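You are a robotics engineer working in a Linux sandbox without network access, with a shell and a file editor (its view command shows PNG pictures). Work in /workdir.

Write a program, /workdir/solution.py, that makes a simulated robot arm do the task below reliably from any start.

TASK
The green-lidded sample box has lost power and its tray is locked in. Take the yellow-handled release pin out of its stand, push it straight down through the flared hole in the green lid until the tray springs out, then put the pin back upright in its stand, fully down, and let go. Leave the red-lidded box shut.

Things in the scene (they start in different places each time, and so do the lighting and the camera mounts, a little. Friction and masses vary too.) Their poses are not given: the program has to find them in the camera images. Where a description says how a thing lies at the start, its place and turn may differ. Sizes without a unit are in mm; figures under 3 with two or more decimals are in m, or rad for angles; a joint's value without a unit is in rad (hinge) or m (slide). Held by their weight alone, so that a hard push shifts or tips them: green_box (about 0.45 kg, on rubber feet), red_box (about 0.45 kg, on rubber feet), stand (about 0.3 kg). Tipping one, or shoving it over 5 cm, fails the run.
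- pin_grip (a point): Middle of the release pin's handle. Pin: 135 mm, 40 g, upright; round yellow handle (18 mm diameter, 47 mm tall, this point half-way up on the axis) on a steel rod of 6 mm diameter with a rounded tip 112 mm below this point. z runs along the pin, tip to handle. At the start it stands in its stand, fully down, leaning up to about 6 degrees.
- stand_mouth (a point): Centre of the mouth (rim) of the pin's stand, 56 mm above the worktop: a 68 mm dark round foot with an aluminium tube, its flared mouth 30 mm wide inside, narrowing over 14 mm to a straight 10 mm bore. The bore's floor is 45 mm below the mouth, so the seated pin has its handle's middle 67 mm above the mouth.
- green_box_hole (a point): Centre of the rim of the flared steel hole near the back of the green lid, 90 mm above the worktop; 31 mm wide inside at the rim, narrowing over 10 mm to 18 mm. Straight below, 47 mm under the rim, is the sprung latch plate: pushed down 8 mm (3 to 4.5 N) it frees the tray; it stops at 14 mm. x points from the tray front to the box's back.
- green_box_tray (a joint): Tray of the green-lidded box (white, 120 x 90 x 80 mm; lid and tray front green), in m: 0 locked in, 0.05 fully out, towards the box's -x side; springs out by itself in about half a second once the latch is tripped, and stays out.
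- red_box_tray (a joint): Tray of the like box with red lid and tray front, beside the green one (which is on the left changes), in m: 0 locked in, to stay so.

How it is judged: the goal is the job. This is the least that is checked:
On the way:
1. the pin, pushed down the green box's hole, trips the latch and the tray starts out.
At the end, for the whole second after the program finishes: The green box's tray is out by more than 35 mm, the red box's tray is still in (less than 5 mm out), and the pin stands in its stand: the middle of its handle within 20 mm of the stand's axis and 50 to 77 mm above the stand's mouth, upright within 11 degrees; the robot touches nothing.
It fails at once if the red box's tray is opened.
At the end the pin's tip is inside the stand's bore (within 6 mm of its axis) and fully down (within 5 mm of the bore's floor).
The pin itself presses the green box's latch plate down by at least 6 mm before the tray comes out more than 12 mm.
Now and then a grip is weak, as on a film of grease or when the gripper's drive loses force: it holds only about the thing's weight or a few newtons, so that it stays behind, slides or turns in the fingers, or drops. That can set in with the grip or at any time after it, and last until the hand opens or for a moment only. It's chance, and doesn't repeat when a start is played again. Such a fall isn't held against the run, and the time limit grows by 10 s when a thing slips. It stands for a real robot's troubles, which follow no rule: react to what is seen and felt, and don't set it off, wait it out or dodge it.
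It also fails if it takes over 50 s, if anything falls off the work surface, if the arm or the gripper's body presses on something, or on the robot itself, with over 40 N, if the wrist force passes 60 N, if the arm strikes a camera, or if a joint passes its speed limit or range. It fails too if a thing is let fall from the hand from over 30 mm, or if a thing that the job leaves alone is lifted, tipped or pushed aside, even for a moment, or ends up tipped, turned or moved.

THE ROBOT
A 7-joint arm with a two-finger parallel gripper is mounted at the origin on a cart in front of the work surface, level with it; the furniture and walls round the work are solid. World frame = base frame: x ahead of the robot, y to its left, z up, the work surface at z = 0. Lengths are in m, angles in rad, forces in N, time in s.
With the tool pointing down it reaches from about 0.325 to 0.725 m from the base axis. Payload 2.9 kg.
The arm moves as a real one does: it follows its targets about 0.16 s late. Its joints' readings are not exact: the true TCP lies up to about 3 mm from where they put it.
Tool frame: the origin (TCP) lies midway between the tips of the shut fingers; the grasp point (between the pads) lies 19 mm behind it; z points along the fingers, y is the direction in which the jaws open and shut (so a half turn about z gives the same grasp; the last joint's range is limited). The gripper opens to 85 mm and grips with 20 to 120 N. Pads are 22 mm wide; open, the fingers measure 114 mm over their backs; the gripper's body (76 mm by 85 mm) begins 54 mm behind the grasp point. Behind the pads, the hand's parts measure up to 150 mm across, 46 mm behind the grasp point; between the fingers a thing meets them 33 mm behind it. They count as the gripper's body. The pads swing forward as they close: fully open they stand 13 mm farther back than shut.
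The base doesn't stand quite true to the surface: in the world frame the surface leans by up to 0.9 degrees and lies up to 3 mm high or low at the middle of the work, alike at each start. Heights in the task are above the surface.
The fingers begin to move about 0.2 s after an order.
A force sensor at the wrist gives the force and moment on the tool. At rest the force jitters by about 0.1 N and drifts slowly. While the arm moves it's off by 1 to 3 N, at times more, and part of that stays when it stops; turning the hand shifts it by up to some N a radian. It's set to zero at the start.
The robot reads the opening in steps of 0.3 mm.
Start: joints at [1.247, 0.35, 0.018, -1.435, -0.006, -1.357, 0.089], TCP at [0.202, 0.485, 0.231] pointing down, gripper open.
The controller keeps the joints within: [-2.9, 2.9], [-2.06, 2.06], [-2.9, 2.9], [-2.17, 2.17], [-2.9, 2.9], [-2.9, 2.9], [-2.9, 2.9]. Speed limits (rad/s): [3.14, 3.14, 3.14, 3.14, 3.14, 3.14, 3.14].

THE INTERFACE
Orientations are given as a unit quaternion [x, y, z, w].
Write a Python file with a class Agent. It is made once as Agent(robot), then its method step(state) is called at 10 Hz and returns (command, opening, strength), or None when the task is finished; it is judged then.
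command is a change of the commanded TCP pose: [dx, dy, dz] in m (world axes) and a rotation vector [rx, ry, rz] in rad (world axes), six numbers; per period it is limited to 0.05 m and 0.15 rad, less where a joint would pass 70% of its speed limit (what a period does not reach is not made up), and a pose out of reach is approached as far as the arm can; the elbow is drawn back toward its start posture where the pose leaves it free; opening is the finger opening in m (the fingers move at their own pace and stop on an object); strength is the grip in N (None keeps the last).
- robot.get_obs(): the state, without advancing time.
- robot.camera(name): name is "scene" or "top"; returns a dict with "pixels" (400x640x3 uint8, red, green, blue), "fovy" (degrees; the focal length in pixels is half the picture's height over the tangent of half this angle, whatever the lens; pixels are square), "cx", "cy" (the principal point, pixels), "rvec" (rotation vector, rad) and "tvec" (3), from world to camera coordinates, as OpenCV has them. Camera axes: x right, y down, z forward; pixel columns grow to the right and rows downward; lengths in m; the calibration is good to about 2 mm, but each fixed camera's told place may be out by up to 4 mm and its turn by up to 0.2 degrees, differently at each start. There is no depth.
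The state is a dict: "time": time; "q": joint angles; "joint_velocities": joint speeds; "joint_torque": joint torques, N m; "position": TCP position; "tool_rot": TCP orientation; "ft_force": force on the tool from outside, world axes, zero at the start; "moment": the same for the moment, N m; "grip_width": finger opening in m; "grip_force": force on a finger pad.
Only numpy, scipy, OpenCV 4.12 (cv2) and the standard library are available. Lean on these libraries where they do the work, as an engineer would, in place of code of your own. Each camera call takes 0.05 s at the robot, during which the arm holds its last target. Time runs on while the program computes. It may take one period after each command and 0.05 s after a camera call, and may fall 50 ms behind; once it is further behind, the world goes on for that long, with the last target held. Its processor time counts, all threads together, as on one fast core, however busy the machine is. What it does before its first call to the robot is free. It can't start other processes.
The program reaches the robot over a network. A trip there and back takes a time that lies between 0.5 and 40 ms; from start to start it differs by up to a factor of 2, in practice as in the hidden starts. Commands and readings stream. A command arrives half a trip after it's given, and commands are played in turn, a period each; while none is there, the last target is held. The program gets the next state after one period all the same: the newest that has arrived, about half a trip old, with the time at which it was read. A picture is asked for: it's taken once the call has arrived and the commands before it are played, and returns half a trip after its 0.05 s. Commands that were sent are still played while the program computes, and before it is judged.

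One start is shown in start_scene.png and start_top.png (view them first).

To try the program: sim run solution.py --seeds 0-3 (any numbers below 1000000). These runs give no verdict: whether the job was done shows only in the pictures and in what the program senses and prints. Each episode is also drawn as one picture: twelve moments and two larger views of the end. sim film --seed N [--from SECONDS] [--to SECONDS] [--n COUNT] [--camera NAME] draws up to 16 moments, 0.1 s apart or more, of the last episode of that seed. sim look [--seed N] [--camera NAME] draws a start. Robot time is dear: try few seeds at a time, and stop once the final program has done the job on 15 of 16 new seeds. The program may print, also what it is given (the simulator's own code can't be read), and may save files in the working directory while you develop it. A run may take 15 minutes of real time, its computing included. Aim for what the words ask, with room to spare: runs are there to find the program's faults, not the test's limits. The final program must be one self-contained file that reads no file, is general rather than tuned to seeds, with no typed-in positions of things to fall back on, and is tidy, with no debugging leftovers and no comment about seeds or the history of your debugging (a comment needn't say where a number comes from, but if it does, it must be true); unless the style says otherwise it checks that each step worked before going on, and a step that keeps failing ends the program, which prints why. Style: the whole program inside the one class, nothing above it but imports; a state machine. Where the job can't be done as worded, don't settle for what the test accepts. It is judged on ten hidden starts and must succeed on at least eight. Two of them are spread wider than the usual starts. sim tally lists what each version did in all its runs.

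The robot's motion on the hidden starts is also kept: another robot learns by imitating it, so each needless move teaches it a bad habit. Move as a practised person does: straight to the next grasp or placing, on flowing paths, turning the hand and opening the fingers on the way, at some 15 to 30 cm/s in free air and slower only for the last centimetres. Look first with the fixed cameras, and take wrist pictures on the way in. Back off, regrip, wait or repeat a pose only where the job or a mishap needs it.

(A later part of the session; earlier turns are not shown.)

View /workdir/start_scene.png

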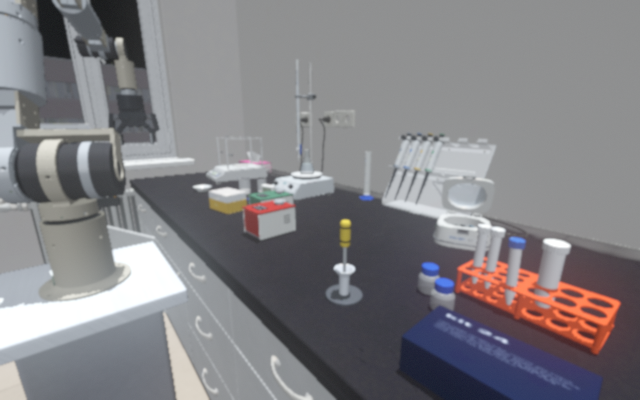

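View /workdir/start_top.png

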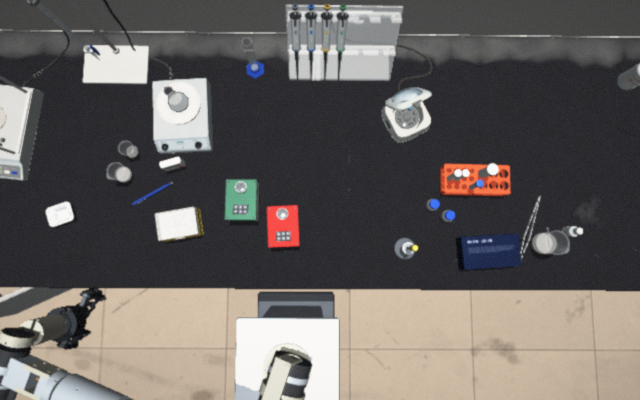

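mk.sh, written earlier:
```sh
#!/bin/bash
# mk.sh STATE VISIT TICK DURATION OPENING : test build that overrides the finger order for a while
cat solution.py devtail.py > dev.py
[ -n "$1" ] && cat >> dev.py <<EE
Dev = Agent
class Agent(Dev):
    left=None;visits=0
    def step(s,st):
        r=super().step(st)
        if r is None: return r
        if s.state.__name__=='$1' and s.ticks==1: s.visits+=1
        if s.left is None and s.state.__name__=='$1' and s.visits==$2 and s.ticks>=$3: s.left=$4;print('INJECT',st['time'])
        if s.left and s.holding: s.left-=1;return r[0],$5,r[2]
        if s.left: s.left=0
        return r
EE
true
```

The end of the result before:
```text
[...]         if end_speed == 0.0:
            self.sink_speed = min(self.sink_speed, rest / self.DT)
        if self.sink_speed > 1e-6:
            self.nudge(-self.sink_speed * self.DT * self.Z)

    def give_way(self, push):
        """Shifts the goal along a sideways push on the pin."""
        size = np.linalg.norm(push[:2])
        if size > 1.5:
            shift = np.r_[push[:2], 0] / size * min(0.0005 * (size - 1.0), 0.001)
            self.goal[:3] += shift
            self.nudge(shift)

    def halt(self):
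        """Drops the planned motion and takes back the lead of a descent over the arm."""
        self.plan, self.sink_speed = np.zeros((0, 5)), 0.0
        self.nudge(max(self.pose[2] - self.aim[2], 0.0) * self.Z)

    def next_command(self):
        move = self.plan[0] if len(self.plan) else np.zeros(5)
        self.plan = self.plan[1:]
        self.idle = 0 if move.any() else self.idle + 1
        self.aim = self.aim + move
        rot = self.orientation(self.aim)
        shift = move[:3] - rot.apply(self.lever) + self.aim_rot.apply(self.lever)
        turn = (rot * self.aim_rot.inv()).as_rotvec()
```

```bash
cd /workdir; python3 - <<'E'
from ed import *
between("    When the grip weakens or slides","\n    Places are kept",'''    When the grip weakens or slides, the pin is rested and taken anew, in the stand
    (set_down -> retake -> reach) or in the hole (set_down -> grip). A lost pin is looked for
    and picked up from where it lies (stand_back -> search -> reach).
''')
between("        self.tries = {}\n","    def step(",'''        self.tries = {}

        # What has been seen. A socket is the stand or a box: something the pin goes into.
        self.first = self.stand = self.green = self.red = self.facing = self.sighting = None
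        self.arm_offset, self.scene_offset = np.zeros(3), np.zeros(3)
        self.hand_sighted = self.pressed = self.tray_seen = False
        self.time, self.tcp, self.width, self.forces = 0.0, self.START_TARGET, 0.0, []

        # The pin in the hand.
        self.source = self.socket = None    # the socket it comes from; the one it is in or bound for
        self.lever = np.zeros(3)            # from the TCP to the steered point, tool axes
        self.hold_pitch = 0.0               # the hand's pitch that holds it upright
        self.holding = self.slid = self.regrip_due = self.regripped_in_hole = False

        # Motion.
        self.aim = self.aim_rot = None      # commanded pose; commanded orientation in full
        self.goal = None
        self.plan = np.zeros((0, 5))        # pose increments of the coming periods
        self.sink_speed, self.idle, self.opening = 0.0, 0, self.OPEN

''')
between("        self.steer(self.goal)\n        if len(self.plan) > 3","    def grip(self):",'''        off, height = self.off_axis(self.goal), self.pose[2] - self.goal[2]
        if height > 0.06:
            self.tare()
        elif not self.hand_sighted and off < 0.004:
            self.sight_hand()
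        self.steer(self.goal)
        if self.ticks > 3 and self.push()[2] > 8.0:
            self.halt()
            if height > 0.008:
                self.lose("the fingers met something on the way to the handle")
            else:
                self.nudge(0.003 * self.Z)
                self.enter(self.grip)
        elif len(self.plan) <= 3 or self.sink_speed > 0.0:
            straddling = (off < 0.02 and len(self.plan) == 0) or off < 0.01 or height < 0.03
            self.sink(self.goal[2] + (0.0 if straddling else 0.055), self.grasp_speed)
            if height < 0.016 and off < 0.004 and len(self.plan) == 0 and self.aim[2] < self.goal[2] + 0.001:
                self.enter(self.grip)

''')
rep("and self.state != self.release","and self.state not in (self.reach, self.release)")
between('''        if not self.may_retry("the pin's tip is stuck''',"        self.source, self.lift_checked = None",'''        trouble = "the pin's tip is stuck at the mouth"
        if not self.may_retry(trouble):
            return
        side, count = np.linalg.norm(push[:2]), self.tries[trouble]
        if side > 0.2 * push[2]:
            self.goal[:2] += 0.008 * push[:2] / side
        else:   # no hint: tries to and fro along the line of sight, where the error is largest
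            self.goal[:3] += 0.008 * count * self.heading(self.facing + np.pi * count)
''')
save()
E
python3 -m pyflakes solution.py 2>/dev/null; python3 off.py | head -2; ./mk.sh; sim run dev.py --seeds 1000-1001 | grep -v drawn; sed -n '/grasps and reach/,$p' solution.py
```

```text
reach 0.14 [ 516.6 -184.1   11.0] [591.2 -41.1  43.0] [1.0 0.3 0.0] [ 1.0 -0.2 -0.0] [-6.1  5.2  0.5] 0.5
reach 0.06 [ 550.3 -266.7   11.0] [632.5 143.3  43.0] [ 1.0 -0.3 -0.0] [1.0 0.2 0.0] [-0.3  0.3 -1.0] 0.7
seed 1000: ran (16.54 s)
  peaks (forces smoothed over 0.04 s; joint_speed as a share of its limit): {'wrist_N': 11.44, 'joint_speed': 0.35}
  printed:
    Done: the tray is out and the pin is back in its stand.
    /workdir/logs/r93355.pkl arm [ 0.2 -0.2  0. ] contact None mingrip 34.5 survey:-1.1/4.5 [survey 0.0] [reach 0.2] [grip 4.3] [carry 5.0] carry:0.5/-0.5 [insert 7.1] insert:-0.0/-0.0 [press 8.6] S:True watch:0.6/0.0 [watch 9.6] [carry 9.8] carry:0.1/0.5 [insert 12.0] insert:0.7/0.0 [seat 13.6] [release 14.0] release:-9.2/-4.5
seed 1001: ran (17.36 s)
  peaks (forces smoothed over 0.04 s; joint_speed as a share of its limit): {'wrist_N': 9.56, 'joint_speed': 0.26}
  printed:
    Done: the tray is out and the pin is back in its stand.
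    /workdir/logs/r95624.pkl arm [-1.4  2.   0. ] contact None mingrip 35.8 survey:-6.3/-1.0 [survey 0.0] [reach 0.2] [grip 4.5] [carry 5.2] carry:0.9/-2.0 [insert 7.6] insert:-0.8/-0.5 [press 9.1] S:True watch:-0.6/0.5 [watch 10.0] [carry 10.2] carry:-0.7/-0.0 [insert 12.7] insert:1.1/0.0 [seat 14.4] [release 14.9] release:-4.4/-3.5
2 run
    # -------------------------------------------------------- grasps and reach

    def grasp_pose(self, tip, axis, yaw, pitch):
        """The grasp point on the handle's middle, the pads' corners clear of what it lies on."""
        middle = tip + self.PIN_MIDDLE * axis
        fingers = self.orientation([0, 0, 0, yaw, pitch]).apply(self.Z)
        depth = self.GRASP_BACK if axis[2] > 0.95 else 0.7 * self.GRASP_BACK
        if axis[2] < 0.5:
            spare = self.HANDLE_RADIUS - 0.011 * abs(np.sin(pitch)) - 0.002
            depth = min(depth, spare / -fingers[2])
        return np.r_[middle + depth * fingers, yaw, pitch]

    def choose_slanted_grasp(self, tip, axis):
        """Yaw and pitch that take up a fallen pin so that it can then be held upright."""
        self.map_heights()
        bearing, lean = np.arctan2(axis[1], axis[0]), np.arccos(axis[2])
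        options = []
        for slant in np.unique(np.minimum(np.radians([40, 30, 20, 10, 0]), lean)):
            for turns in range(-2, 3):
                yaw, pitch = bearing + turns * np.pi, slant * (-1) ** turns
                pose = self.grasp_pose(tip, axis, yaw, pitch)
                overlap = self.overlap(pose, np.zeros(3), self.AJAR + 0.006)
                if overlap < 0.01 and abs(yaw - self.aim[3]) < 1.6 * np.pi:
                    cost = 100 * overlap + 10 * self.outreach(pose, np.zeros(3)) - slant
                    options.append((cost + 0.1 * abs(yaw - self.aim[3]), pose, turns))
        for _, pose, turns in sorted(options, key=lambda option: option[0]):
            over = np.r_[pose[:2], self.HOVER_Z, pose[3:]]
            q = self.follow(self.q, [self.aim, over, pose], np.zeros(3))
            if q is None:
                continue
            lever = self.orientation(pose).inv().apply(tip - pose[:3])
            held, hold_pitch = np.r_[tip, pose[3:]], pose[4] - lean * (-1) ** turns
            socket = self.stand if self.pressed else self.green
            if self.choose_hold_yaw(q, held, lever, hold_pitch, socket) is not None:
                return pose[3], pose[4]
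        return None

    def choose_hold_yaw(self, q, start, lever, pitch, socket):
        """The yaw for lowering a slantwise held pin into a socket, or None."""
        options = []
        for turn in np.radians(np.arange(-200, 201, 20)):
            end = np.r_[socket.floor - self.LATCH_STROKE * self.Z * (socket is self.green),
                        start[3] + turn, pitch]
            overlap = self.overlap(end, lever, self.OPEN)
            if overlap < 0.01:
                options.append((200 * overlap + 30 * self.outreach(end, lever) + abs(turn), end))
        for _, end in sorted(options, key=lambda option: option[0]):
            path = [start] + [np.r_[p[:2], self.CARRY_Z, p[3:]] for p in (start, end)] + [end]
            if self.follow(q, path, lever) is not None:
                return end[3]
        return None

    def outreach(self, pose, lever):
        """How far the wrist swings out beyond the work area, where tall things may stand."""
        wrist = pose[:3] - self.orientation(pose).apply(lever + self.LINKS[-1])
        return max(np.linalg.norm(wrist[:2]) - self.WORK_RADIUS, 0.0)

    def kinematics(self, q):
        """Places of the joints and the TCP, the joints' axes, and the tool's orientation."""
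        frame, places, axes = np.eye(3), [np.zeros(3)], []
        for angle, axis, link in zip(q, self.JOINT_AXES, self.LINKS):
            axes.append(frame @ axis)
            frame = frame @ cv2.Rodrigues(angle * axis)[0]
            places.append(places[-1] + frame @ link)
        return np.array(places), np.array(axes), frame * [-1, -1, 1]

    def follow(self, q, path, lever):
        """The joints after tracking a path of poses; None near a limit, a singularity or the camera."""
        q = q.copy()
        for start, end in zip(path, path[1:]):
            count = int(np.max(np.abs(end - start) / [0.04, 0.04, 0.04, 0.15, 0.15])) + 2
            for pose in np.linspace(start, end, count):
                rot = self.orientation(pose).as_matrix()
                places, axes, tool = self.kinematics(q)
                error = np.r_[pose[:3] - rot @ lever - places[-1], cv2.Rodrigues(rot @ tool.T)[0].ravel()]
                jacobian = np.c_[np.cross(axes, places[-1] - places[:-1]), axes].T
                drift = 0.1 * (self.START_JOINTS - q)
                change = drift + np.linalg.lstsq(jacobian, error - jacobian @ drift, rcond=None)[0]
                q += change
                if (np.any(np.abs(q) > self.JOINT_LIMITS - 0.05) or np.abs(change).max() > 0.4
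                        or q[3] > -0.4 or q[5] > -0.25
                        or np.linalg.norm(places - self.first["scene"].eye, axis=1).min() < self.CAMERA_CLEARANCE):
                    return None
        return q

    def map_heights(self):
        """Heights over the worktop on a 4 mm grid; things of unknown height count as tall."""
        cells = np.arange(-200, 201) * 0.004
        grid = np.stack(np.meshgrid(cells, cells, [0.03], indexing="ij"), axis=-1)[:, :, 0]
        self.map_origin = self.green.centre[:2] + cells[0]
        grid[..., :2] += self.green.centre[:2]
        colours = self.sample(self.first["top"], grid)
        ground = np.median(colours[150:250, 150:250], axis=(0, 1))
        clutter = cv2.medianBlur(((colours - ground).max(axis=2) > 30).astype(np.uint8), 3)
        _, labels, stats, _ = cv2.connectedComponentsWithStats(clutter)
        heights = 0.12 * ((clutter > 0) & (stats[labels, cv2.CC_STAT_AREA] < 6000))
        distance = np.linalg.norm(grid[..., :2] - self.stand.floor[:2], axis=2)
        heights[distance < 0.06] = 0.0
        heights[distance < self.FOOT_RADIUS] = 0.006
        heights[distance < self.MOUTH_RADIUS + 0.004] = self.MOUTH_Z
        boxes = [box for box in (self.green, self.red) if box is not None]
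        for box in boxes:
            heights[self.over_box(box, grid, 0.025)] = 0.0
        for box in boxes:
            if box is self.green and self.pressed:
                heights[self.over_box(box, grid + 0.05 * box.back, 0.003)] = self.LID_Z - 0.005
            heights[self.over_box(box, grid, 0.003)] = self.LID_Z
            heights[np.linalg.norm(grid[..., :2] - box.floor[:2], axis=2) < self.RIM_RADIUS] = self.RIM_Z
        self.heights = heights

    def overlap(self, pose, lever, opening):
        """How deep the hand's outline would dip into the height map."""
        finger = opening / 2 + 0.008
        outline = [(0.003, 0.011, finger), (0.02, 0.011, finger), (0.04, 0.014, finger + 0.008),
                   (0.055, 0.018, finger + 0.028), (0.075, 0.03, finger + 0.036), (0.1, 0.038, 0.072),
                   (0.13, 0.04, 0.045), (0.18, 0.045, 0.045), (0.24, 0.05, 0.05), (0.31, 0.09, 0.09)]
        points = np.array([[a * thick, b * wide, -back] for back, thick, wide in outline
                           for a in (-1, 0, 1) for b in (-1, -0.5, 0.5, 1)])
        points = pose[:3] + self.orientation(pose).apply(points - lever)
        i, j = np.clip(np.round((points[:, :2] - self.map_origin) / 0.004).astype(int), 0, 400).T
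        return max((self.heights[i, j] - points[:, 2]).max(), 0.0)

    def over_box(self, box, points, margin):
        local = (points - box.centre) @ np.c_[box.back, np.cross(self.Z, box.back)]
        return np.all(np.abs(local) < self.LID_HALF + margin, axis=-1)

    # ----------------------------------------------------------------- cameras

    def look(self, name):
        """A picture with its calibration, and how far the hand has moved on since it was taken."""
        time, tcp = self.time, self.tcp
        shot = self.robot.camera(name)
        self.read_arm(self.robot.get_obs())
        moved = (self.tcp - tcp) * self.SHUTTER / max(self.time - time, self.SHUTTER)
        focal = shot["pixels"].shape[0] / 2 / np.tan(np.radians(shot["fovy"]) / 2)
        lens = np.array([[focal, 0, shot["cx"]], [0, focal, shot["cy"]], [0, 0, 1]])
        rot = cv2.Rodrigues(np.asarray(shot["rvec"], float))[0]
        return SimpleNamespace(name=name, image=shot["pixels"].astype(np.float32), matrix=lens @ rot,
                               eye=-rot.T @ shot["tvec"], moved=moved,
                               offset=self.scene_offset if name == "scene" else np.zeros(3))

    @staticmethod
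    def project(view, points):
        rays = (points - view.offset - view.eye) @ view.matrix.T
        return rays[..., :2] / rays[..., 2:]

    @staticmethod
    def unproject(view, pixel, z):
        eye, ray = view.eye + view.offset, np.linalg.solve(view.matrix, np.r_[pixel, 1.0])
        return eye + ray * (z - eye[2]) / ray[2]

    def sample(self, view, points):
        """Colours seen at a two-dimensional array of world points."""
        return cv2.remap(view.image, self.project(view, points).astype(np.float32), None, cv2.INTER_CUBIC)

    def patch(self, view, centre, right, down, columns, rows, pitch):
        """The picture laid on a plane: (2 rows + 1) by (2 columns + 1) samples, pitch apart."""
        u, v = np.meshgrid(np.arange(-columns, columns + 1) * pitch, np.arange(-rows, rows + 1) * pitch)
        return self.sample(view, centre + u[..., None] * right + v[..., None] * down)

    def across_sight(self, view, point):
        right = np.cross(point - view.eye, self.Z)
        return right / np.linalg.norm(right)

    @staticmethod
    def yellowness(image):
        red, green, blue = np.moveaxis(image, -1, 0)
        return np.minimum(red, green) - blue - 2 * np.maximum(0.8 * red - green, 0)

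    @staticmethod
    def greenness(image):
        return np.minimum(image[..., 1] - image[..., 0], 3 * (image[..., 1] - image[..., 2]))

    @staticmethod
    def redness(image):
        return image[..., 0] - image[..., 1] - 3 * np.maximum(image[..., 1] - image[..., 2], 0)

    @staticmethod
    def blobs(mask, smallest, largest):
        _, _, stats, centres = cv2.connectedComponentsWithStats(mask.astype(np.uint8))
        return [centre for area, centre in zip(stats[1:, cv2.CC_STAT_AREA], centres[1:])
                if smallest <= area <= largest]

    def fit_circle(self, view, guess, radius, reach, level, ignore_handle=False):
        """Centre and edge strength of a level circle with higher level(image) inside."""
        pitch = 0.0005
        half = round((radius + 0.003) / pitch)
        size = half + round(reach / pitch)
        image = self.patch(view, guess, self.X, self.Y, size, size, pitch)
        slopes = [cv2.Sobel(level(image), cv2.CV_32F, *order) for order in ((1, 0), (0, 1))]
        weight = 1 / np.sqrt(np.hypot(*slopes) + 20)
        if ignore_handle:
            weight *= cv2.erode((self.yellowness(image) < 30).astype(np.uint8), np.ones((7, 7)))
        offsets = np.meshgrid(*[np.arange(-half, half + 1) * pitch] * 2)
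        distance = np.hypot(*offsets) + 1e-9
        ring = np.exp(-0.5 * ((distance - radius) / 0.001) ** 2)
        score = sum(cv2.matchTemplate(slope * weight, np.float32(-ring * offset / distance / ring.sum()),
                                      cv2.TM_CCORR) for slope, offset in zip(slopes, offsets))
        _, strength, _, best = cv2.minMaxLoc(score)
        return guess + np.r_[np.array(best) - (size - half), 0] * pitch, strength

    def find_box(self, top, colour):
        """The lid of this colour and its hole, or None."""
        for pixel in self.blobs(colour(top.image) > 25, 500, 2000):
            guess = self.unproject(top, pixel, self.LID_Z)
            level = colour(self.patch(top, guess, self.X, self.Y, 100, 100, 0.001))
            mask = (level > np.median(level[level > 25]) / 2).astype(np.uint8)
            outlines = cv2.findContours(mask, cv2.RETR_EXTERNAL, cv2.CHAIN_APPROX_SIMPLE)[0]
            middle, sides, angle = cv2.minAreaRect(max(outlines, key=cv2.contourArea))
            if np.abs(np.sort(sides)[::-1] / 2000 - self.LID_HALF).max() > 0.009:
                continue
            centre = guess + np.r_[np.array(middle) - 100, 0] * 0.001
            along = self.heading(np.radians(angle + 90 * (sides[0] < sides[1])))
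            ends = []
            for back in (along, -along):
                hole = centre + self.HOLE_BACK * back + (self.RIM_Z - self.LID_Z) * self.Z
                fit = self.fit_circle(top, hole, self.RIM_RADIUS, 0.009, lambda image: -colour(image))
                ends.append((*fit, back))
            hole, _, back = max(ends, key=lambda end: end[1])
            return SimpleNamespace(centre=centre, back=back, floor=np.r_[hole[:2], self.PLATE_Z], rim_z=self.RIM_Z)
        return None

    def find_stand(self, top):
        """The yellow spot that has a stand's mouth and foot under it, or None."""
        best, best_strength = None, 5.0
        for pixel in self.blobs(self.yellowness(top.image) > 45, 15, 120):
            crown = self.unproject(top, pixel, self.BORE_FLOOR_Z + self.PIN_CROWN)
            if not 0.25 < np.linalg.norm(crown[:2]) < 0.85:
                continue
            mouth, mouth_strength = self.fit_circle(top, np.r_[crown[:2], self.MOUTH_Z], self.MOUTH_RADIUS,
                                                    0.02, lambda image: image[..., 2].copy(), True)
            foot, foot_strength = self.fit_circle(top, np.r_[mouth[:2], 0.005], self.FOOT_RADIUS,
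                                                  0.003, lambda image: image[..., 2].copy(), True)
            if mouth_strength + foot_strength > best_strength:
                best_strength = mouth_strength + foot_strength
                best = SimpleNamespace(floor=np.r_[(mouth + foot)[:2] / 2, self.BORE_FLOOR_Z],
                                       rim_z=self.MOUTH_Z, crown=crown)
        return best

    def pin_in_stand(self, top, crown):
        """Tip and axis of the pin standing in its stand with its top near crown."""
        crown = self.fit_circle(top, crown, self.HANDLE_RADIUS, 0.008, self.yellowness)[0]
        tip = self.stand.floor - 0.13 * (crown - self.stand.floor) * [1, 1, 0]    # the bore's play
        return tip, (crown - tip) / np.linalg.norm(crown - tip)

    def handle_offset(self, scene, middle):
        """How far from middle, across the line of sight, the handle is seen; None if it is not."""
        right = self.across_sight(scene, middle)
        level = self.yellowness(self.patch(scene, middle, right, -self.Z, 35, 70, 0.001))
        mask = cv2.morphologyEx((level > 35).astype(np.uint8), cv2.MORPH_CLOSE, np.ones((9, 1)))
        _, _, stats, centres = cv2.connectedComponentsWithStats(mask)
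        for (_, row, width, height, _), centre in zip(stats[1:], centres[1:]):
            if 8 <= width <= 30 and 38 <= height <= 58:
                return 0.001 * ((centre[0] - 35) * right - (row + (height - 1) / 2 - 70) * self.Z)
        return None

    def seen_in_stand(self, scene):
        """The handle's offset from upright if the pin is seen fully down in its stand, else None."""
        seen = self.handle_offset(scene, self.stand.floor + self.PIN_MIDDLE * self.Z)
        return seen if seen is not None and np.linalg.norm(seen) < 0.02 and abs(seen[2]) < 0.01 else None

    def sight_hand(self):
        """Ties the arm to the cameras along the jaws, by the hand's axis of symmetry."""
        self.hand_sighted = True
        scene = self.look("scene")
        right, fingers = self.across_sight(scene, self.tcp), self.rot.apply(self.Z)
        body = self.tcp - scene.moved - 0.1 * fingers
        grey = self.patch(scene, body, right, fingers, 200, 60, 0.0005).mean(axis=2)
        dark, light = np.percentile(grey, [20, 75]).tolist()
        edges = np.gradient(np.clip(grey, dark, dark + 0.7 * (light - dark)), axis=1)
        mirrored = np.ascontiguousarray(-edges[:, ::-1][:, 60:-60])
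        _, match, _, best = cv2.minMaxLoc(cv2.matchTemplate(edges, mirrored, cv2.TM_CCORR_NORMED))
        if match > 0.4:
            seen = (best[0] - 60) / 2 * 0.0005 * right
            self.arm_offset = self.arm_offset - seen
            self.aim[:3] += seen
            self.pose[:3] += seen

    def check_slide(self, scene=None):
        """Looks whether the handle has slid in the fingers, and if so allows for it."""
        if not self.held_upright():
            return
        scene = scene or self.look("scene")
        axis = -self.rot.apply(self.Z)
        seen = self.handle_offset(scene, self.pose[:3] - scene.moved + self.PIN_MIDDLE * axis)
        if seen is not None and abs(seen[2]) > self.SLIDE_LIMIT:
            print(f"{self.time:.1f} s: the pin has slid {1000 * seen[2]:+.0f} mm in the fingers")
            self.set_lever(self.lever - seen[2] * self.Z)
            self.slid = True

    def is_hidden(self, view, points):
        """For each of the points, whether the arm stands between it and the camera."""
        _, shoulder, elbow, forearm, wrist, hand, _, tcp = self.kinematics(self.q)[0]
        limbs = [(shoulder, elbow, 0.08), (forearm, wrist, 0.043), (2 * wrist - hand, hand, 0.055),
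                 (hand, 0.3 * hand + 0.7 * tcp, 0.06)]
        rays = view.eye - points
        rays /= np.linalg.norm(rays, axis=-1, keepdims=True)
        hidden = np.zeros(points.shape[:-1], bool)
        for start, end, radius in limbs:
            for centre in np.linspace(start, end, 16):
                hidden |= np.linalg.norm(np.cross(centre - points, rays), axis=-1) < radius
        return hidden

    def tray_from_above(self, top):
        """Whether the bright tray lies over the worktop before the box; None if that is hidden."""
        out, across = np.meshgrid(self.TRAY_OUT + np.array([-0.004, -0.001, 0.002]), np.linspace(-0.03, 0.03, 15))
        points = self.before_box(out, across, 0.045 + 0 * out)
        visible = ~self.is_hidden(top, points)
        if visible.mean() < 0.25:
            return None
        gain = (self.sample(top, points) - self.sample(self.first["top"], points)).max(axis=2)
        return bool(np.mean(gain[visible] > 35) > 0.6)

    def tray_from_aside(self, scene):
        """Whether the tray's green front has come out, clear of where it was."""
        far = -np.sign(np.cross(self.Z, self.green.back) @ (scene.eye - self.green.centre))
        out, z = np.meshgrid(self.TRAY_OUT + np.linspace(0.0, 0.02, 11), np.linspace(0.02, 0.07, 11))
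        for side in (far, -far):
            points = self.before_box(out, side * 0.04 + 0 * out, z)
            before, now = (self.greenness(self.sample(view, points)) for view in (self.first["scene"], scene))
            if np.mean(before > 10) < 0.1:
                return bool(np.mean((now > 10) & (now > before + 10)) > 0.15)
        return False

    def before_box(self, out, across, z):
        box = self.green
        front = box.centre * [1, 1, 0] - self.LID_HALF[0] * box.back
        return front + np.stack([out, across, z], axis=-1) @ [-box.back, np.cross(self.Z, box.back), self.Z]

    def find_pin(self, top, scene):
        """The pin standing in its stand, stuck in a hole, or lying or leaning anywhere; None if it is not seen."""
        level = self.yellowness(top.image)
        known = self.yellowness(self.first["top"].image) > 30
        spot = self.project(top, self.stand.crown)
        known = cv2.dilate(known.astype(np.uint8), np.ones((3, 3)))
        cv2.circle(known, np.round(spot).astype(int).tolist(), 12, 0, -1)
        mask = cv2.morphologyEx(((level > 40) & (known == 0)).astype(np.uint8), cv2.MORPH_CLOSE, np.ones((3, 3)))
        seated = self.stand.floor + self.PIN_MIDDLE * self.Z
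        for pixel in self.blobs(mask, 25, 170):
            middle = self.triangulate(top, scene, pixel)
            if middle is not None and np.linalg.norm(middle - seated) < 0.02:
                crown = self.unproject(top, pixel, self.BORE_FLOOR_Z + self.PIN_CROWN)
                tip, axis = self.pin_in_stand(top, crown)
                return SimpleNamespace(tip=tip, axis=axis, middle=middle, socket=self.stand)
            stuck = self.pin_in_hole(middle)
            found = self.trace_rod(top, scene, pixel, middle, 35.0 if stuck else 20.0) or stuck
            if found is not None:
                return found
        return None

    def pin_in_hole(self, middle):
        """The pose of a pin left in a box's hole, where its rod rests on the throat's edge."""
        for box in filter(None, (self.green, self.red)):
            if middle is None or middle[2] < self.RIM_Z + 0.01:
                break
            out = (middle - box.floor) * [1, 1, 0]
            reach = np.linalg.norm(out)
            if reach < 0.06:
                throat = np.r_[box.floor[:2], self.LID_Z] + out * min(0.33, 0.0055 / reach)
                axis = (middle - throat) / np.linalg.norm(middle - throat)
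                return SimpleNamespace(tip=middle - self.PIN_MIDDLE * axis, axis=axis, middle=middle, socket=box)
        return None

    def triangulate(self, top, scene, pixel):
        """Where on this ray of the top camera the scene camera sees the handle, or None."""
        fresh = self.yellowness(scene.image) > 35
        stale = self.yellowness(self.first["scene"].image) > 25
        spot = self.project(scene, self.stand.floor + self.PIN_MIDDLE * self.Z)
        stale = cv2.circle(stale.astype(np.uint8), np.round(spot).astype(int).tolist(), 22, 0, -1)
        mask = cv2.morphologyEx((fresh & (stale == 0)).astype(np.uint8), cv2.MORPH_CLOSE, np.ones((3, 3)))
        ray = np.linspace(self.unproject(top, pixel, 0.0), self.unproject(top, pixel, 0.18), 181)
        track, best, best_gap = self.project(scene, ray), None, 5.0
        for centre in self.blobs(mask, 15, 700):
            gaps = np.linalg.norm(track - centre, axis=1)
            if gaps.min() < best_gap:
                best, best_gap = ray[gaps.argmin()], gaps.min()
        return best

    def trace_rod(self, top, scene, pixel, middle, least_score):
        """A fallen pin's pose: the direction from its handle in which the rod shows best."""
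        on_table = self.unproject(top, pixel, self.HANDLE_RADIUS)
        on_lid = self.unproject(top, pixel, self.LID_Z + self.HANDLE_RADIUS)
        over_lid = any(self.over_box(box, on_lid, 0.0) for box in filter(None, (self.green, self.red)))
        if middle is None:
            middle = on_lid if over_lid else on_table
        elif middle[2] < 0.022:
            middle = on_table
        elif over_lid and abs(middle[2] - on_lid[2]) < 0.007:
            middle = on_lid
        bearings = np.radians(np.arange(360))
        flat = np.c_[np.cos(bearings), np.sin(bearings), 0 * bearings]
        along = np.linspace(0.03, self.PIN_MIDDLE - 0.004, 20)[:, None, None]
        best, best_score = None, least_score
        for tip_z in (0.003, self.LID_Z + 0.003, middle[2] - 0.006):
            rise = (middle[2] - tip_z) / self.PIN_MIDDLE
            if not -0.2 < rise < 0.98:
                continue
            axes = flat * np.sqrt(1 - rise ** 2) + rise * self.Z
            rods, score = middle - along * axes, 0.0
            for view, weight in ((top, 1.0), (scene, 0.3)):
                aside = np.cross(axes, middle - view.eye)
                aside *= 0.007 / np.linalg.norm(aside, axis=1, keepdims=True)
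                on, left, right = (self.sample(view, rods + k * aside)
                                   - self.sample(self.first[view.name], rods + k * aside) for k in (0, -1, 1))
                ridge = (np.abs(on - (left + right) / 2) - np.abs(left - right) / 2).max(axis=2)
                ridge *= self.yellowness(self.sample(view, rods)) < 30
                score = score + weight * np.sqrt(np.maximum(ridge, 0) * 25).mean(axis=0)
            if score.max() > best_score:
                best, best_score = axes[score.argmax()], score.max()
        if best is None:
            return None
        return SimpleNamespace(tip=middle - self.PIN_MIDDLE * best, axis=best, middle=middle, socket=None)
```

```bash
cd /workdir; python3 - <<'E'
from ed import *
rep('''        self.stroke(across, self.SPEED, delay)
        self.sink_speed = 0.0
''','''        done = self.stroke(across, self.SPEED, delay)
        self.sink_speed = 0.0
        # The way bows outward where a straight one would pass too near the base.
        way = start[:2] + np.outer(done, across[:2])
        nearest = way[np.linalg.norm(way, axis=1).argmin()]
        bow = nearest * max(self.INNER_RADIUS / np.linalg.norm(nearest) - 1.0, 0.0)
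        self.plan[delay:delay + len(done), :2] += np.outer(np.diff(4 * done * (1 - done), prepend=0.0), bow)
''')
rep("WORK_RADIUS, CAMERA_CLEARANCE = 0.68, 0.25","INNER_RADIUS, WORK_RADIUS, CAMERA_CLEARANCE = 0.33, 0.68, 0.25")
rep('''        """Heights over the worktop on a 4 mm grid; things of unknown height count as tall."""
''','''        """Heights over the worktop on a 4 mm grid; things of unknown height count as 12 cm tall."""
''')
rep('''        heights = 0.12 * ((clutter > 0) & (stats[labels, cv2.CC_STAT_AREA] < 6000))
''','''        heights = 0.12 * ((clutter > 0) & (stats[labels, cv2.CC_STAT_AREA] < 6000))     # not floor or wall
''')
rep('''        outline = [(0.003''','''        # Sections of the hand: distance behind the TCP, half thickness, half width.
        outline = [(0.003''')
save()
E
python3 off.py | tail -4; sim run solution.py --seeds 2000-2007
```

```text
reach 0.06 [ 364.2 -398.6   11.0] [536.0 210.7  43.0] [ 1.0 -0.2 -0.0] [ 1.0 -0.2 -0.0] [ 0.0 -0.0 -6.5] 0.2
reach 0.06 [ 444.8 -229.0   11.0] [664.0 -15.1  43.0] [1.0 0.1 0.0] [1.0 0.3 0.0] [ 1.8 -1.6  1.0] 0.6
reach 0.05 [ 501.3 -286.8   11.0] [525.2 -55.9  43.0] [ 1.0 -0.0 -0.0] [1.0 0.1 0.0] [ 2.0 -2.2 -3.5] 0.7
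reach 0.05 [ 426.5 -452.9   11.0] [543.0  93.9  43.0] [ 1.0 -0.1 -0.0] [ 1.0 -0.1 -0.0] [ 1.8 -2.5 -4.5] 0.8
seed 2000: ran (16.12 s)
  peaks (forces smoothed over 0.04 s; joint_speed as a share of its limit): {'wrist_N': 9.77, 'joint_speed': 0.29}
  printed:
    Done: the tray is out and the pin is back in its stand.
seed 2001: ran (15.37 s, 0.05 s of it while the program computed)
  peaks (forces smoothed over 0.04 s; joint_speed as a share of its limit): {'wrist_N': 8.68, 'joint_speed': 0.3}
  printed:
    Done: the tray is out and the pin is back in its stand.
seed 2002: ran (16.0 s, 0.05 s of it while the program computed)
  peaks (forces smoothed over 0.04 s; joint_speed as a share of its limit): {'wrist_N': 7.7, 'joint_speed': 0.25}
  printed:
    Done: the tray is out and the pin is back in its stand.
seed 2003: ran (15.49 s)
  peaks (forces smoothed over 0.04 s; joint_speed as a share of its limit): {'wrist_N': 7.64, 'joint_speed': 0.3}
  printed:
    Done: the tray is out and the pin is back in its stand.
seed 2004: ran (15.52 s)
  peaks (forces smoothed over 0.04 s; joint_speed as a share of its limit): {'wrist_N': 10.22, 'joint_speed': 0.29}
  printed:
    Done: the tray is out and the pin is back in its stand.
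seed 2005: ran (19.76 s)
  peaks (forces smoothed over 0.04 s; joint_speed as a share of its limit): {'wrist_N': 7.44, 'joint_speed': 0.25}
  printed:
    5.4 s: the grip is failing
    Done: the tray is out and the pin is back in its stand.
seed 2006: ran (18.72 s)
  peaks (forces smoothed over 0.04 s; joint_speed as a share of its limit): {'wrist_N': 8.5, 'joint_speed': 0.23}
  printed:
    Done: the tray is out and the pin is back in its stand.
seed 2007: ran (15.81 s, 0.06 s of it while the program computed)
  peaks (forces smoothed over 0.04 s; joint_speed as a share of its limit): {'wrist_N': 7.79, 'joint_speed': 0.26}
  printed:
    Done: the tray is out and the pin is back in its stand.
seed 2000 drawn, picture: /workdir/pics/film_77_2000.png
seed 2001 drawn, picture: /workdir/pics/film_77_2001.png
seed 2002 drawn, picture: /workdir/pics/film_77_2002.png
seed 2003 drawn, picture: /workdir/pics/film_77_2003.png
seed 2004 drawn, picture: /workdir/pics/film_77_2004.png
seed 2005 drawn, picture: /workdir/pics/film_77_2005.png
seed 2006 drawn, picture: /workdir/pics/film_77_2006.png
seed 2007 drawn, picture: /workdir/pics/film_77_2007.png
8 run
```

```bash
cd /workdir; sim run solution.py --seeds 2008-2015 | grep -v drawn; python3 - <<'E'
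import cv2,glob,numpy as np
for k,r in enumerate((range(2000,2008),range(2008,2016))):
    t=[]
    for s in r:
        im=cv2.imread(glob.glob('pics/film_*_%d.png'%s)[0]);a=np.hstack([im[790:1010,130:480],im[830:1050,760:1110]]);a=cv2.convertScaleAbs(a,alpha=1.3)
        cv2.putText(a,str(s),(5,20),0,.7,(255,0,255),2);t.append(cv2.resize(a,None,fx=1.25,fy=1.25))
    cv2.imwrite('pics/e%d.png'%k,np.vstack([np.hstack(t[i:i+2]) for i in range(0,8,2)]))
E
```

View /workdir/pics/e0.png

View /workdir/pics/e1.png

```text
seed 2008: ran (15.49 s, 0.06 s of it while the program computed)
  peaks (forces smoothed over 0.04 s; joint_speed as a share of its limit): {'wrist_N': 12.25, 'joint_speed': 0.27}
  printed:
    Done: the tray is out and the pin is back in its stand.
seed 2009: ran (17.51 s, 0.06 s of it while the program computed)
  peaks (forces smoothed over 0.04 s; joint_speed as a share of its limit): {'wrist_N': 7.87, 'joint_speed': 0.25}
  printed:
    Done: the tray is out and the pin is back in its stand.
seed 2010: ran (18.13 s)
  peaks (forces smoothed over 0.04 s; joint_speed as a share of its limit): {'wrist_N': 8.25, 'joint_speed': 0.29}
  printed:
    Done: the tray is out and the pin is back in its stand.
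seed 2011: ran (17.5 s, 0.05 s of it while the program computed)
  peaks (forces smoothed over 0.04 s; joint_speed as a share of its limit): {'wrist_N': 8.14, 'joint_speed': 0.3}
  printed:
    Done: the tray is out and the pin is back in its stand.
seed 2012: ran (17.07 s, 0.05 s of it while the program computed)
  peaks (forces smoothed over 0.04 s; joint_speed as a share of its limit): {'wrist_N': 9.49, 'joint_speed': 0.26}
  printed:
    Done: the tray is out and the pin is back in its stand.
seed 2013: ran (16.1 s, 0.05 s of it while the program computed)
  peaks (forces smoothed over 0.04 s; joint_speed as a share of its limit): {'wrist_N': 8.9, 'joint_speed': 0.25}
  printed:
    Done: the tray is out and the pin is back in its stand.
seed 2014: ran (19.87 s, 0.05 s of it while the program computed)
  peaks (forces smoothed over 0.04 s; joint_speed as a share of its limit): {'wrist_N': 11.03, 'joint_speed': 0.27}
  printed:
    5.5 s: the grip is failing
    Done: the tray is out and the pin is back in its stand.
seed 2015: ran (15.32 s, 0.05 s of it while the program computed)
  peaks (forces smoothed over 0.04 s; joint_speed as a share of its limit): {'wrist_N': 8.6, 'joint_speed': 0.25}
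  printed:
    Done: the tray is out and the pin is back in its stand.
8 run
```

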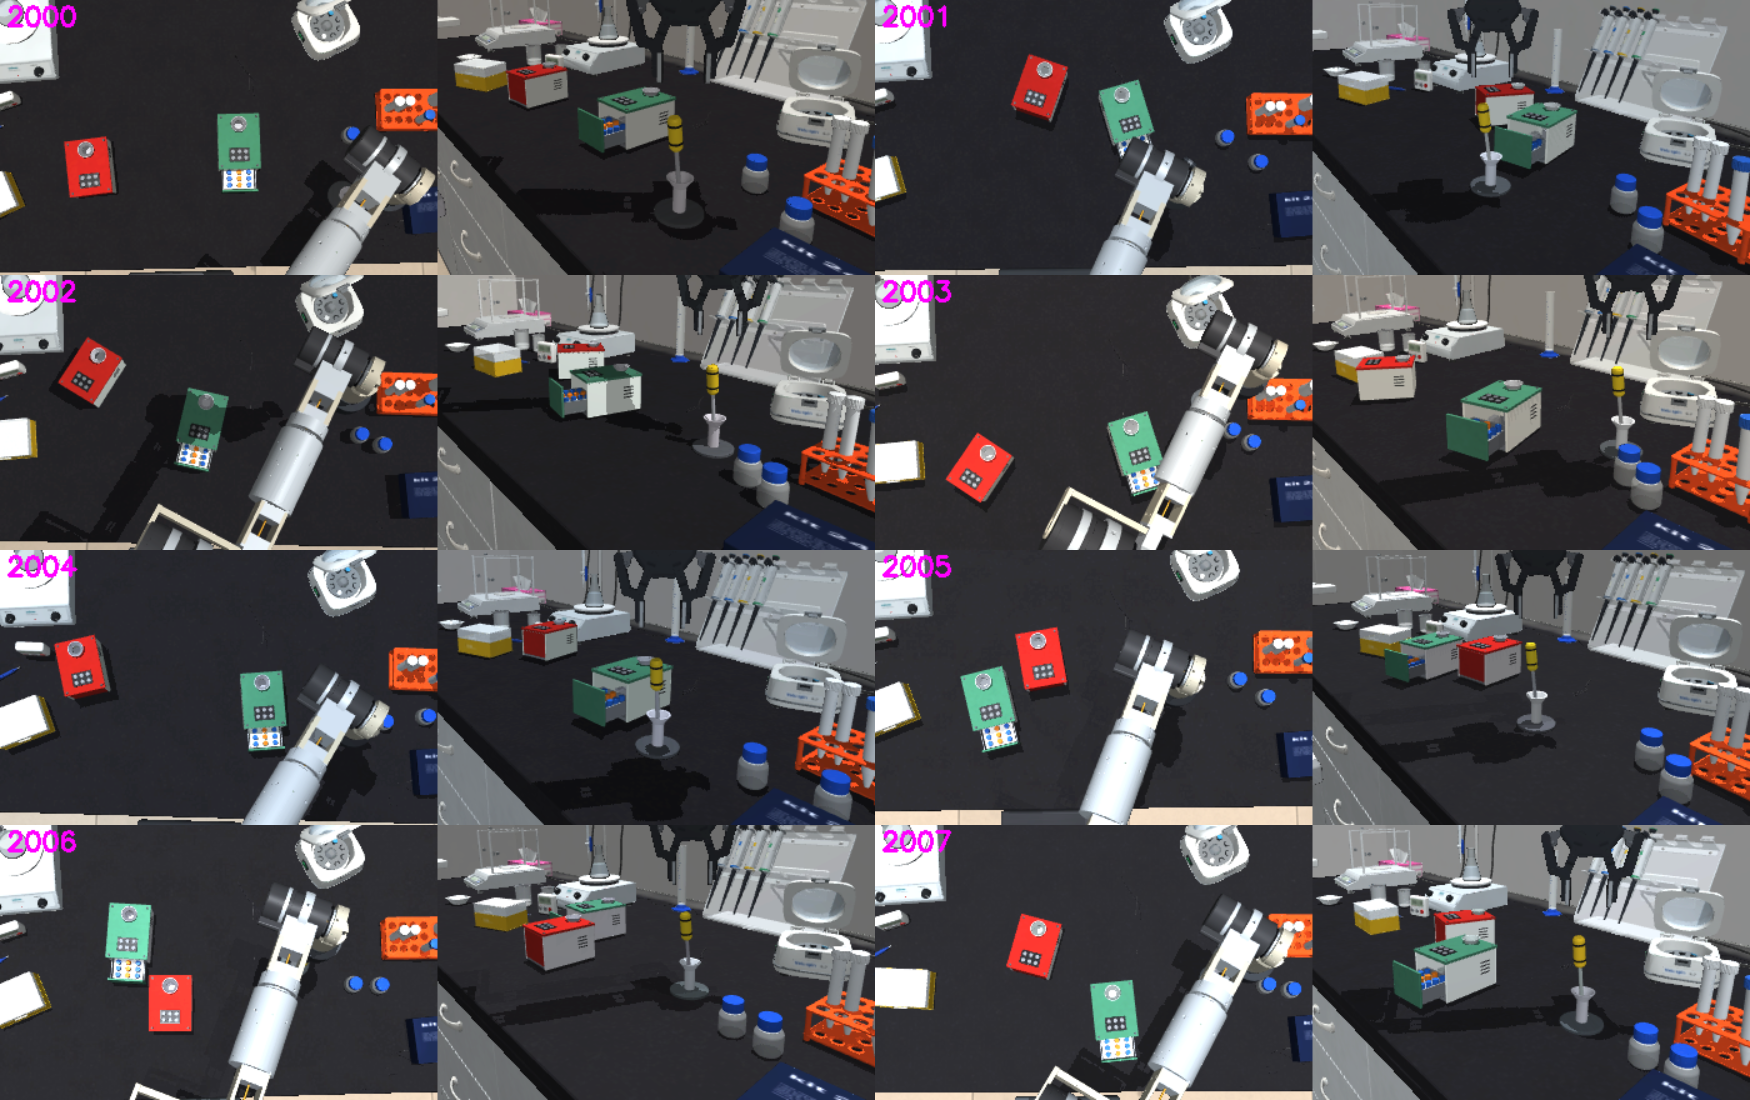

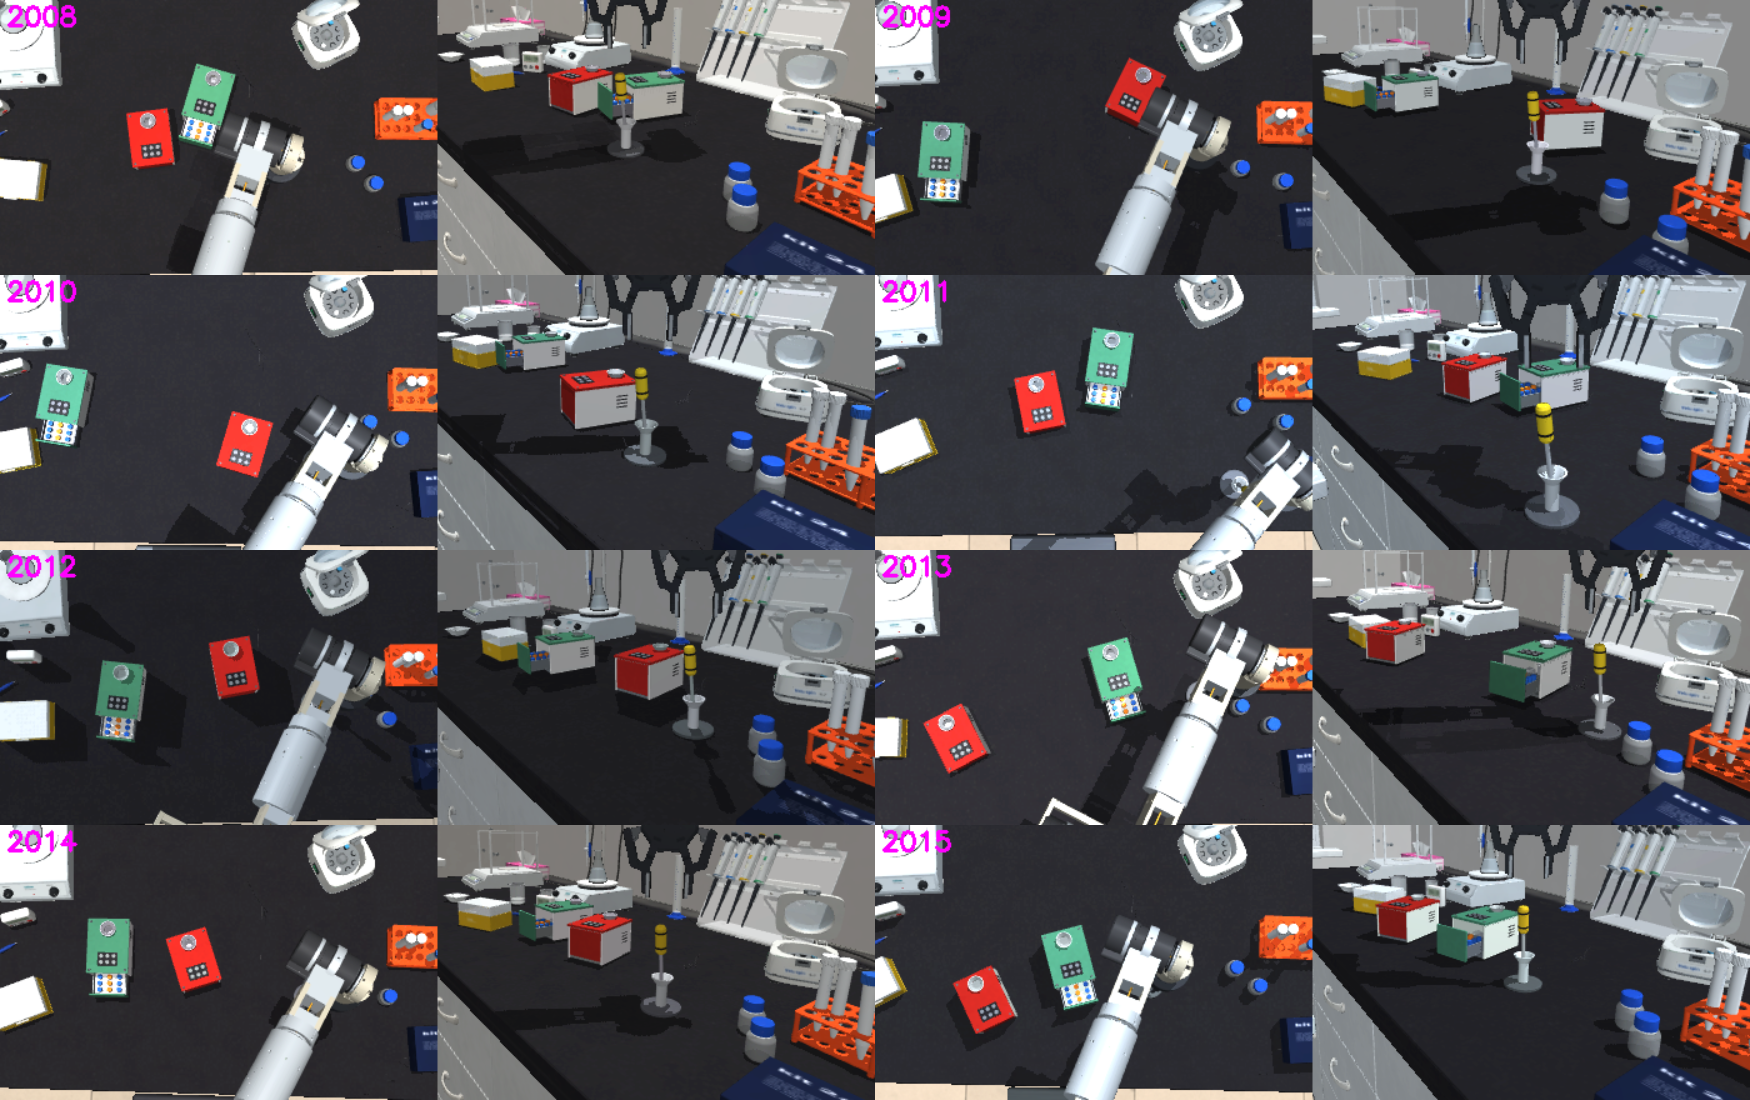

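```bash
cd /workdir; sim film --seed 2006 --from 7 --to 14.5 --n 16; cat > v8.py <<'E'
from rep import *
for f in sys.argv[1:]:
    a,r,L,P=load(f)
    ii=[i for i,p in enumerate(P) if p[0]=='search' and p[1]=='top']
    if len(ii)<2: continue
    r.i=ii[0]-1;a.read_arm(P[ii[0]][2]);a.aim=a.pose.copy();a.aim_rot=a.rot;a.plan=a.plan[:0];a.enter(a.search)
    a.step(P[ii[0]][2]);a.step(P[ii[1]][2]);print(f,a.state and a.state.__name__,np.round(a.goal,3),np.round(a.aim+a.plan.sum(0),3))
E
python3 v8.py logs/r63135.pkl logs/r97591.pkl logs/r74097.pkl logs/r16066.pkl logs/r36354.pkl logs/r88498.pkl; grep -nE "dbg|seed|open\(|pickle" solution.py; sim tally | tail -30
```

```bash
cd /workdir; cp $(ls -t pics/part_*_2006.png | head -1) pics/a.png
```

View /workdir/pics/a.png

```text
picture: /workdir/pics/part_3_2006.png
logs/r63135.pkl reach [0.611 0.068 0.002 1.431 0.   ] [0.611 0.068 0.195 1.431 0.   ]
logs/r97591.pkl reach [ 0.483 -0.325  0.009  1.518  0.698] [ 0.483 -0.325  0.195  1.518  0.698]
logs/r74097.pkl reach [ 0.477 -0.01   0.009  1.536  0.698] [ 0.477 -0.01   0.195  1.536  0.698]
logs/r16066.pkl reach [ 3.640e-01 -1.330e-01  2.000e-03  2.042e+00  0.000e+00] [ 0.364 -0.133  0.195  2.042 -0.   ]
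logs/r36354.pkl reach [ 0.568 -0.11   0.102  1.543 -0.669] [ 0.568 -0.11   0.195  1.543 -0.669]
logs/r88498.pkl reach [ 0.56  -0.052  0.128  0.342 -0.532] [ 0.56  -0.052  0.195  0.342 -0.532]
versions 1-10: 44 runs
version 11, dev.py: 1 runs, on seeds 6; peak wrist force 16 N, highest fall 31 mm, largest shift of a thing to be left alone 0 mm
version 12, dev.py: 3 runs, on seeds 7-9; peak wrist force 8 N, highest fall 105 mm, largest shift of a thing to be left alone 0 mm
version 13, dev.py: 3 runs, on seeds 1,6-7; peak wrist force 2 N, highest fall 4 mm, largest shift of a thing to be left alone 0 mm
version 14, dev.py: 1 runs, on seeds 5; peak wrist force 8 N, highest fall 2 mm, largest shift of a thing to be left alone 0 mm
version 15, dev.py: 1 runs, on seeds 6; peak wrist force 10 N, highest fall 0 mm, largest shift of a thing to be left alone 0 mm
version 16, dev.py: 2 runs, on seeds 1,7; peak wrist force 12 N, highest fall 3 mm, largest shift of a thing to be left alone 0 mm
version 17, dev.py: 2 runs, on seeds 10-11; peak wrist force 15 N, highest fall 1 mm, largest shift of a thing to be left alone 0 mm
version 18, dev.py: 4 runs, on seeds 12-15; peak wrist force 37 N, highest fall 116 mm, largest shift of a thing to be left alone 0 mm
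version 19, dev.py: 1 runs, on seeds 11; peak wrist force 9 N, highest fall 0 mm, largest shift of a thing to be left alone 0 mm
version 20, dev.py: 5 runs, on seeds 0,2,6,8-9; peak wrist force 8 N, highest fall 168 mm, largest shift of a thing to be left alone 0 mm
version 21, dev.py: 2 runs, on seeds 1000-1001; peak wrist force 11 N, highest fall 0 mm, largest shift of a thing to be left alone 0 mm
version 22, solution.py as it stands: 16 runs, on seeds 2000-2015; peak wrist force 12 N, highest fall 0 mm, largest shift of a thing to be left alone 0 mm
```

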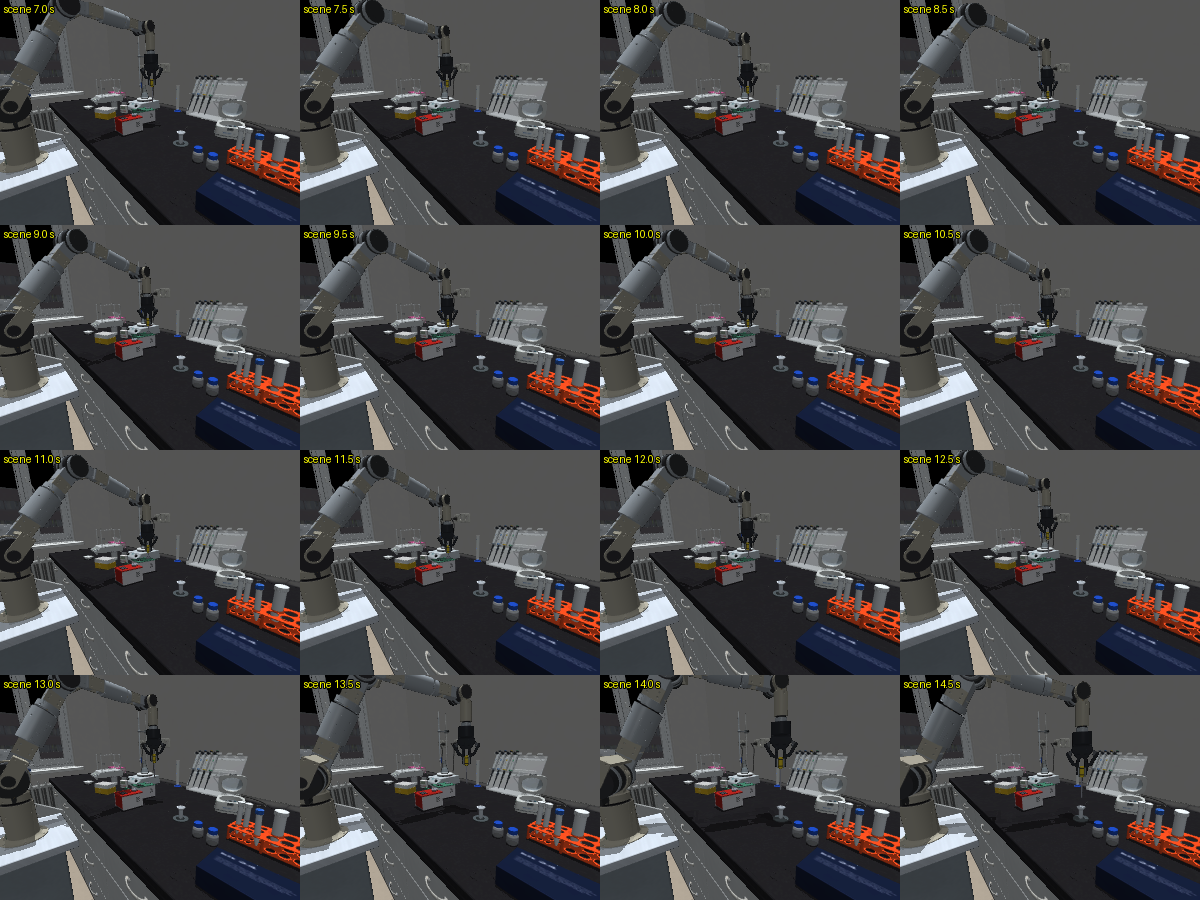

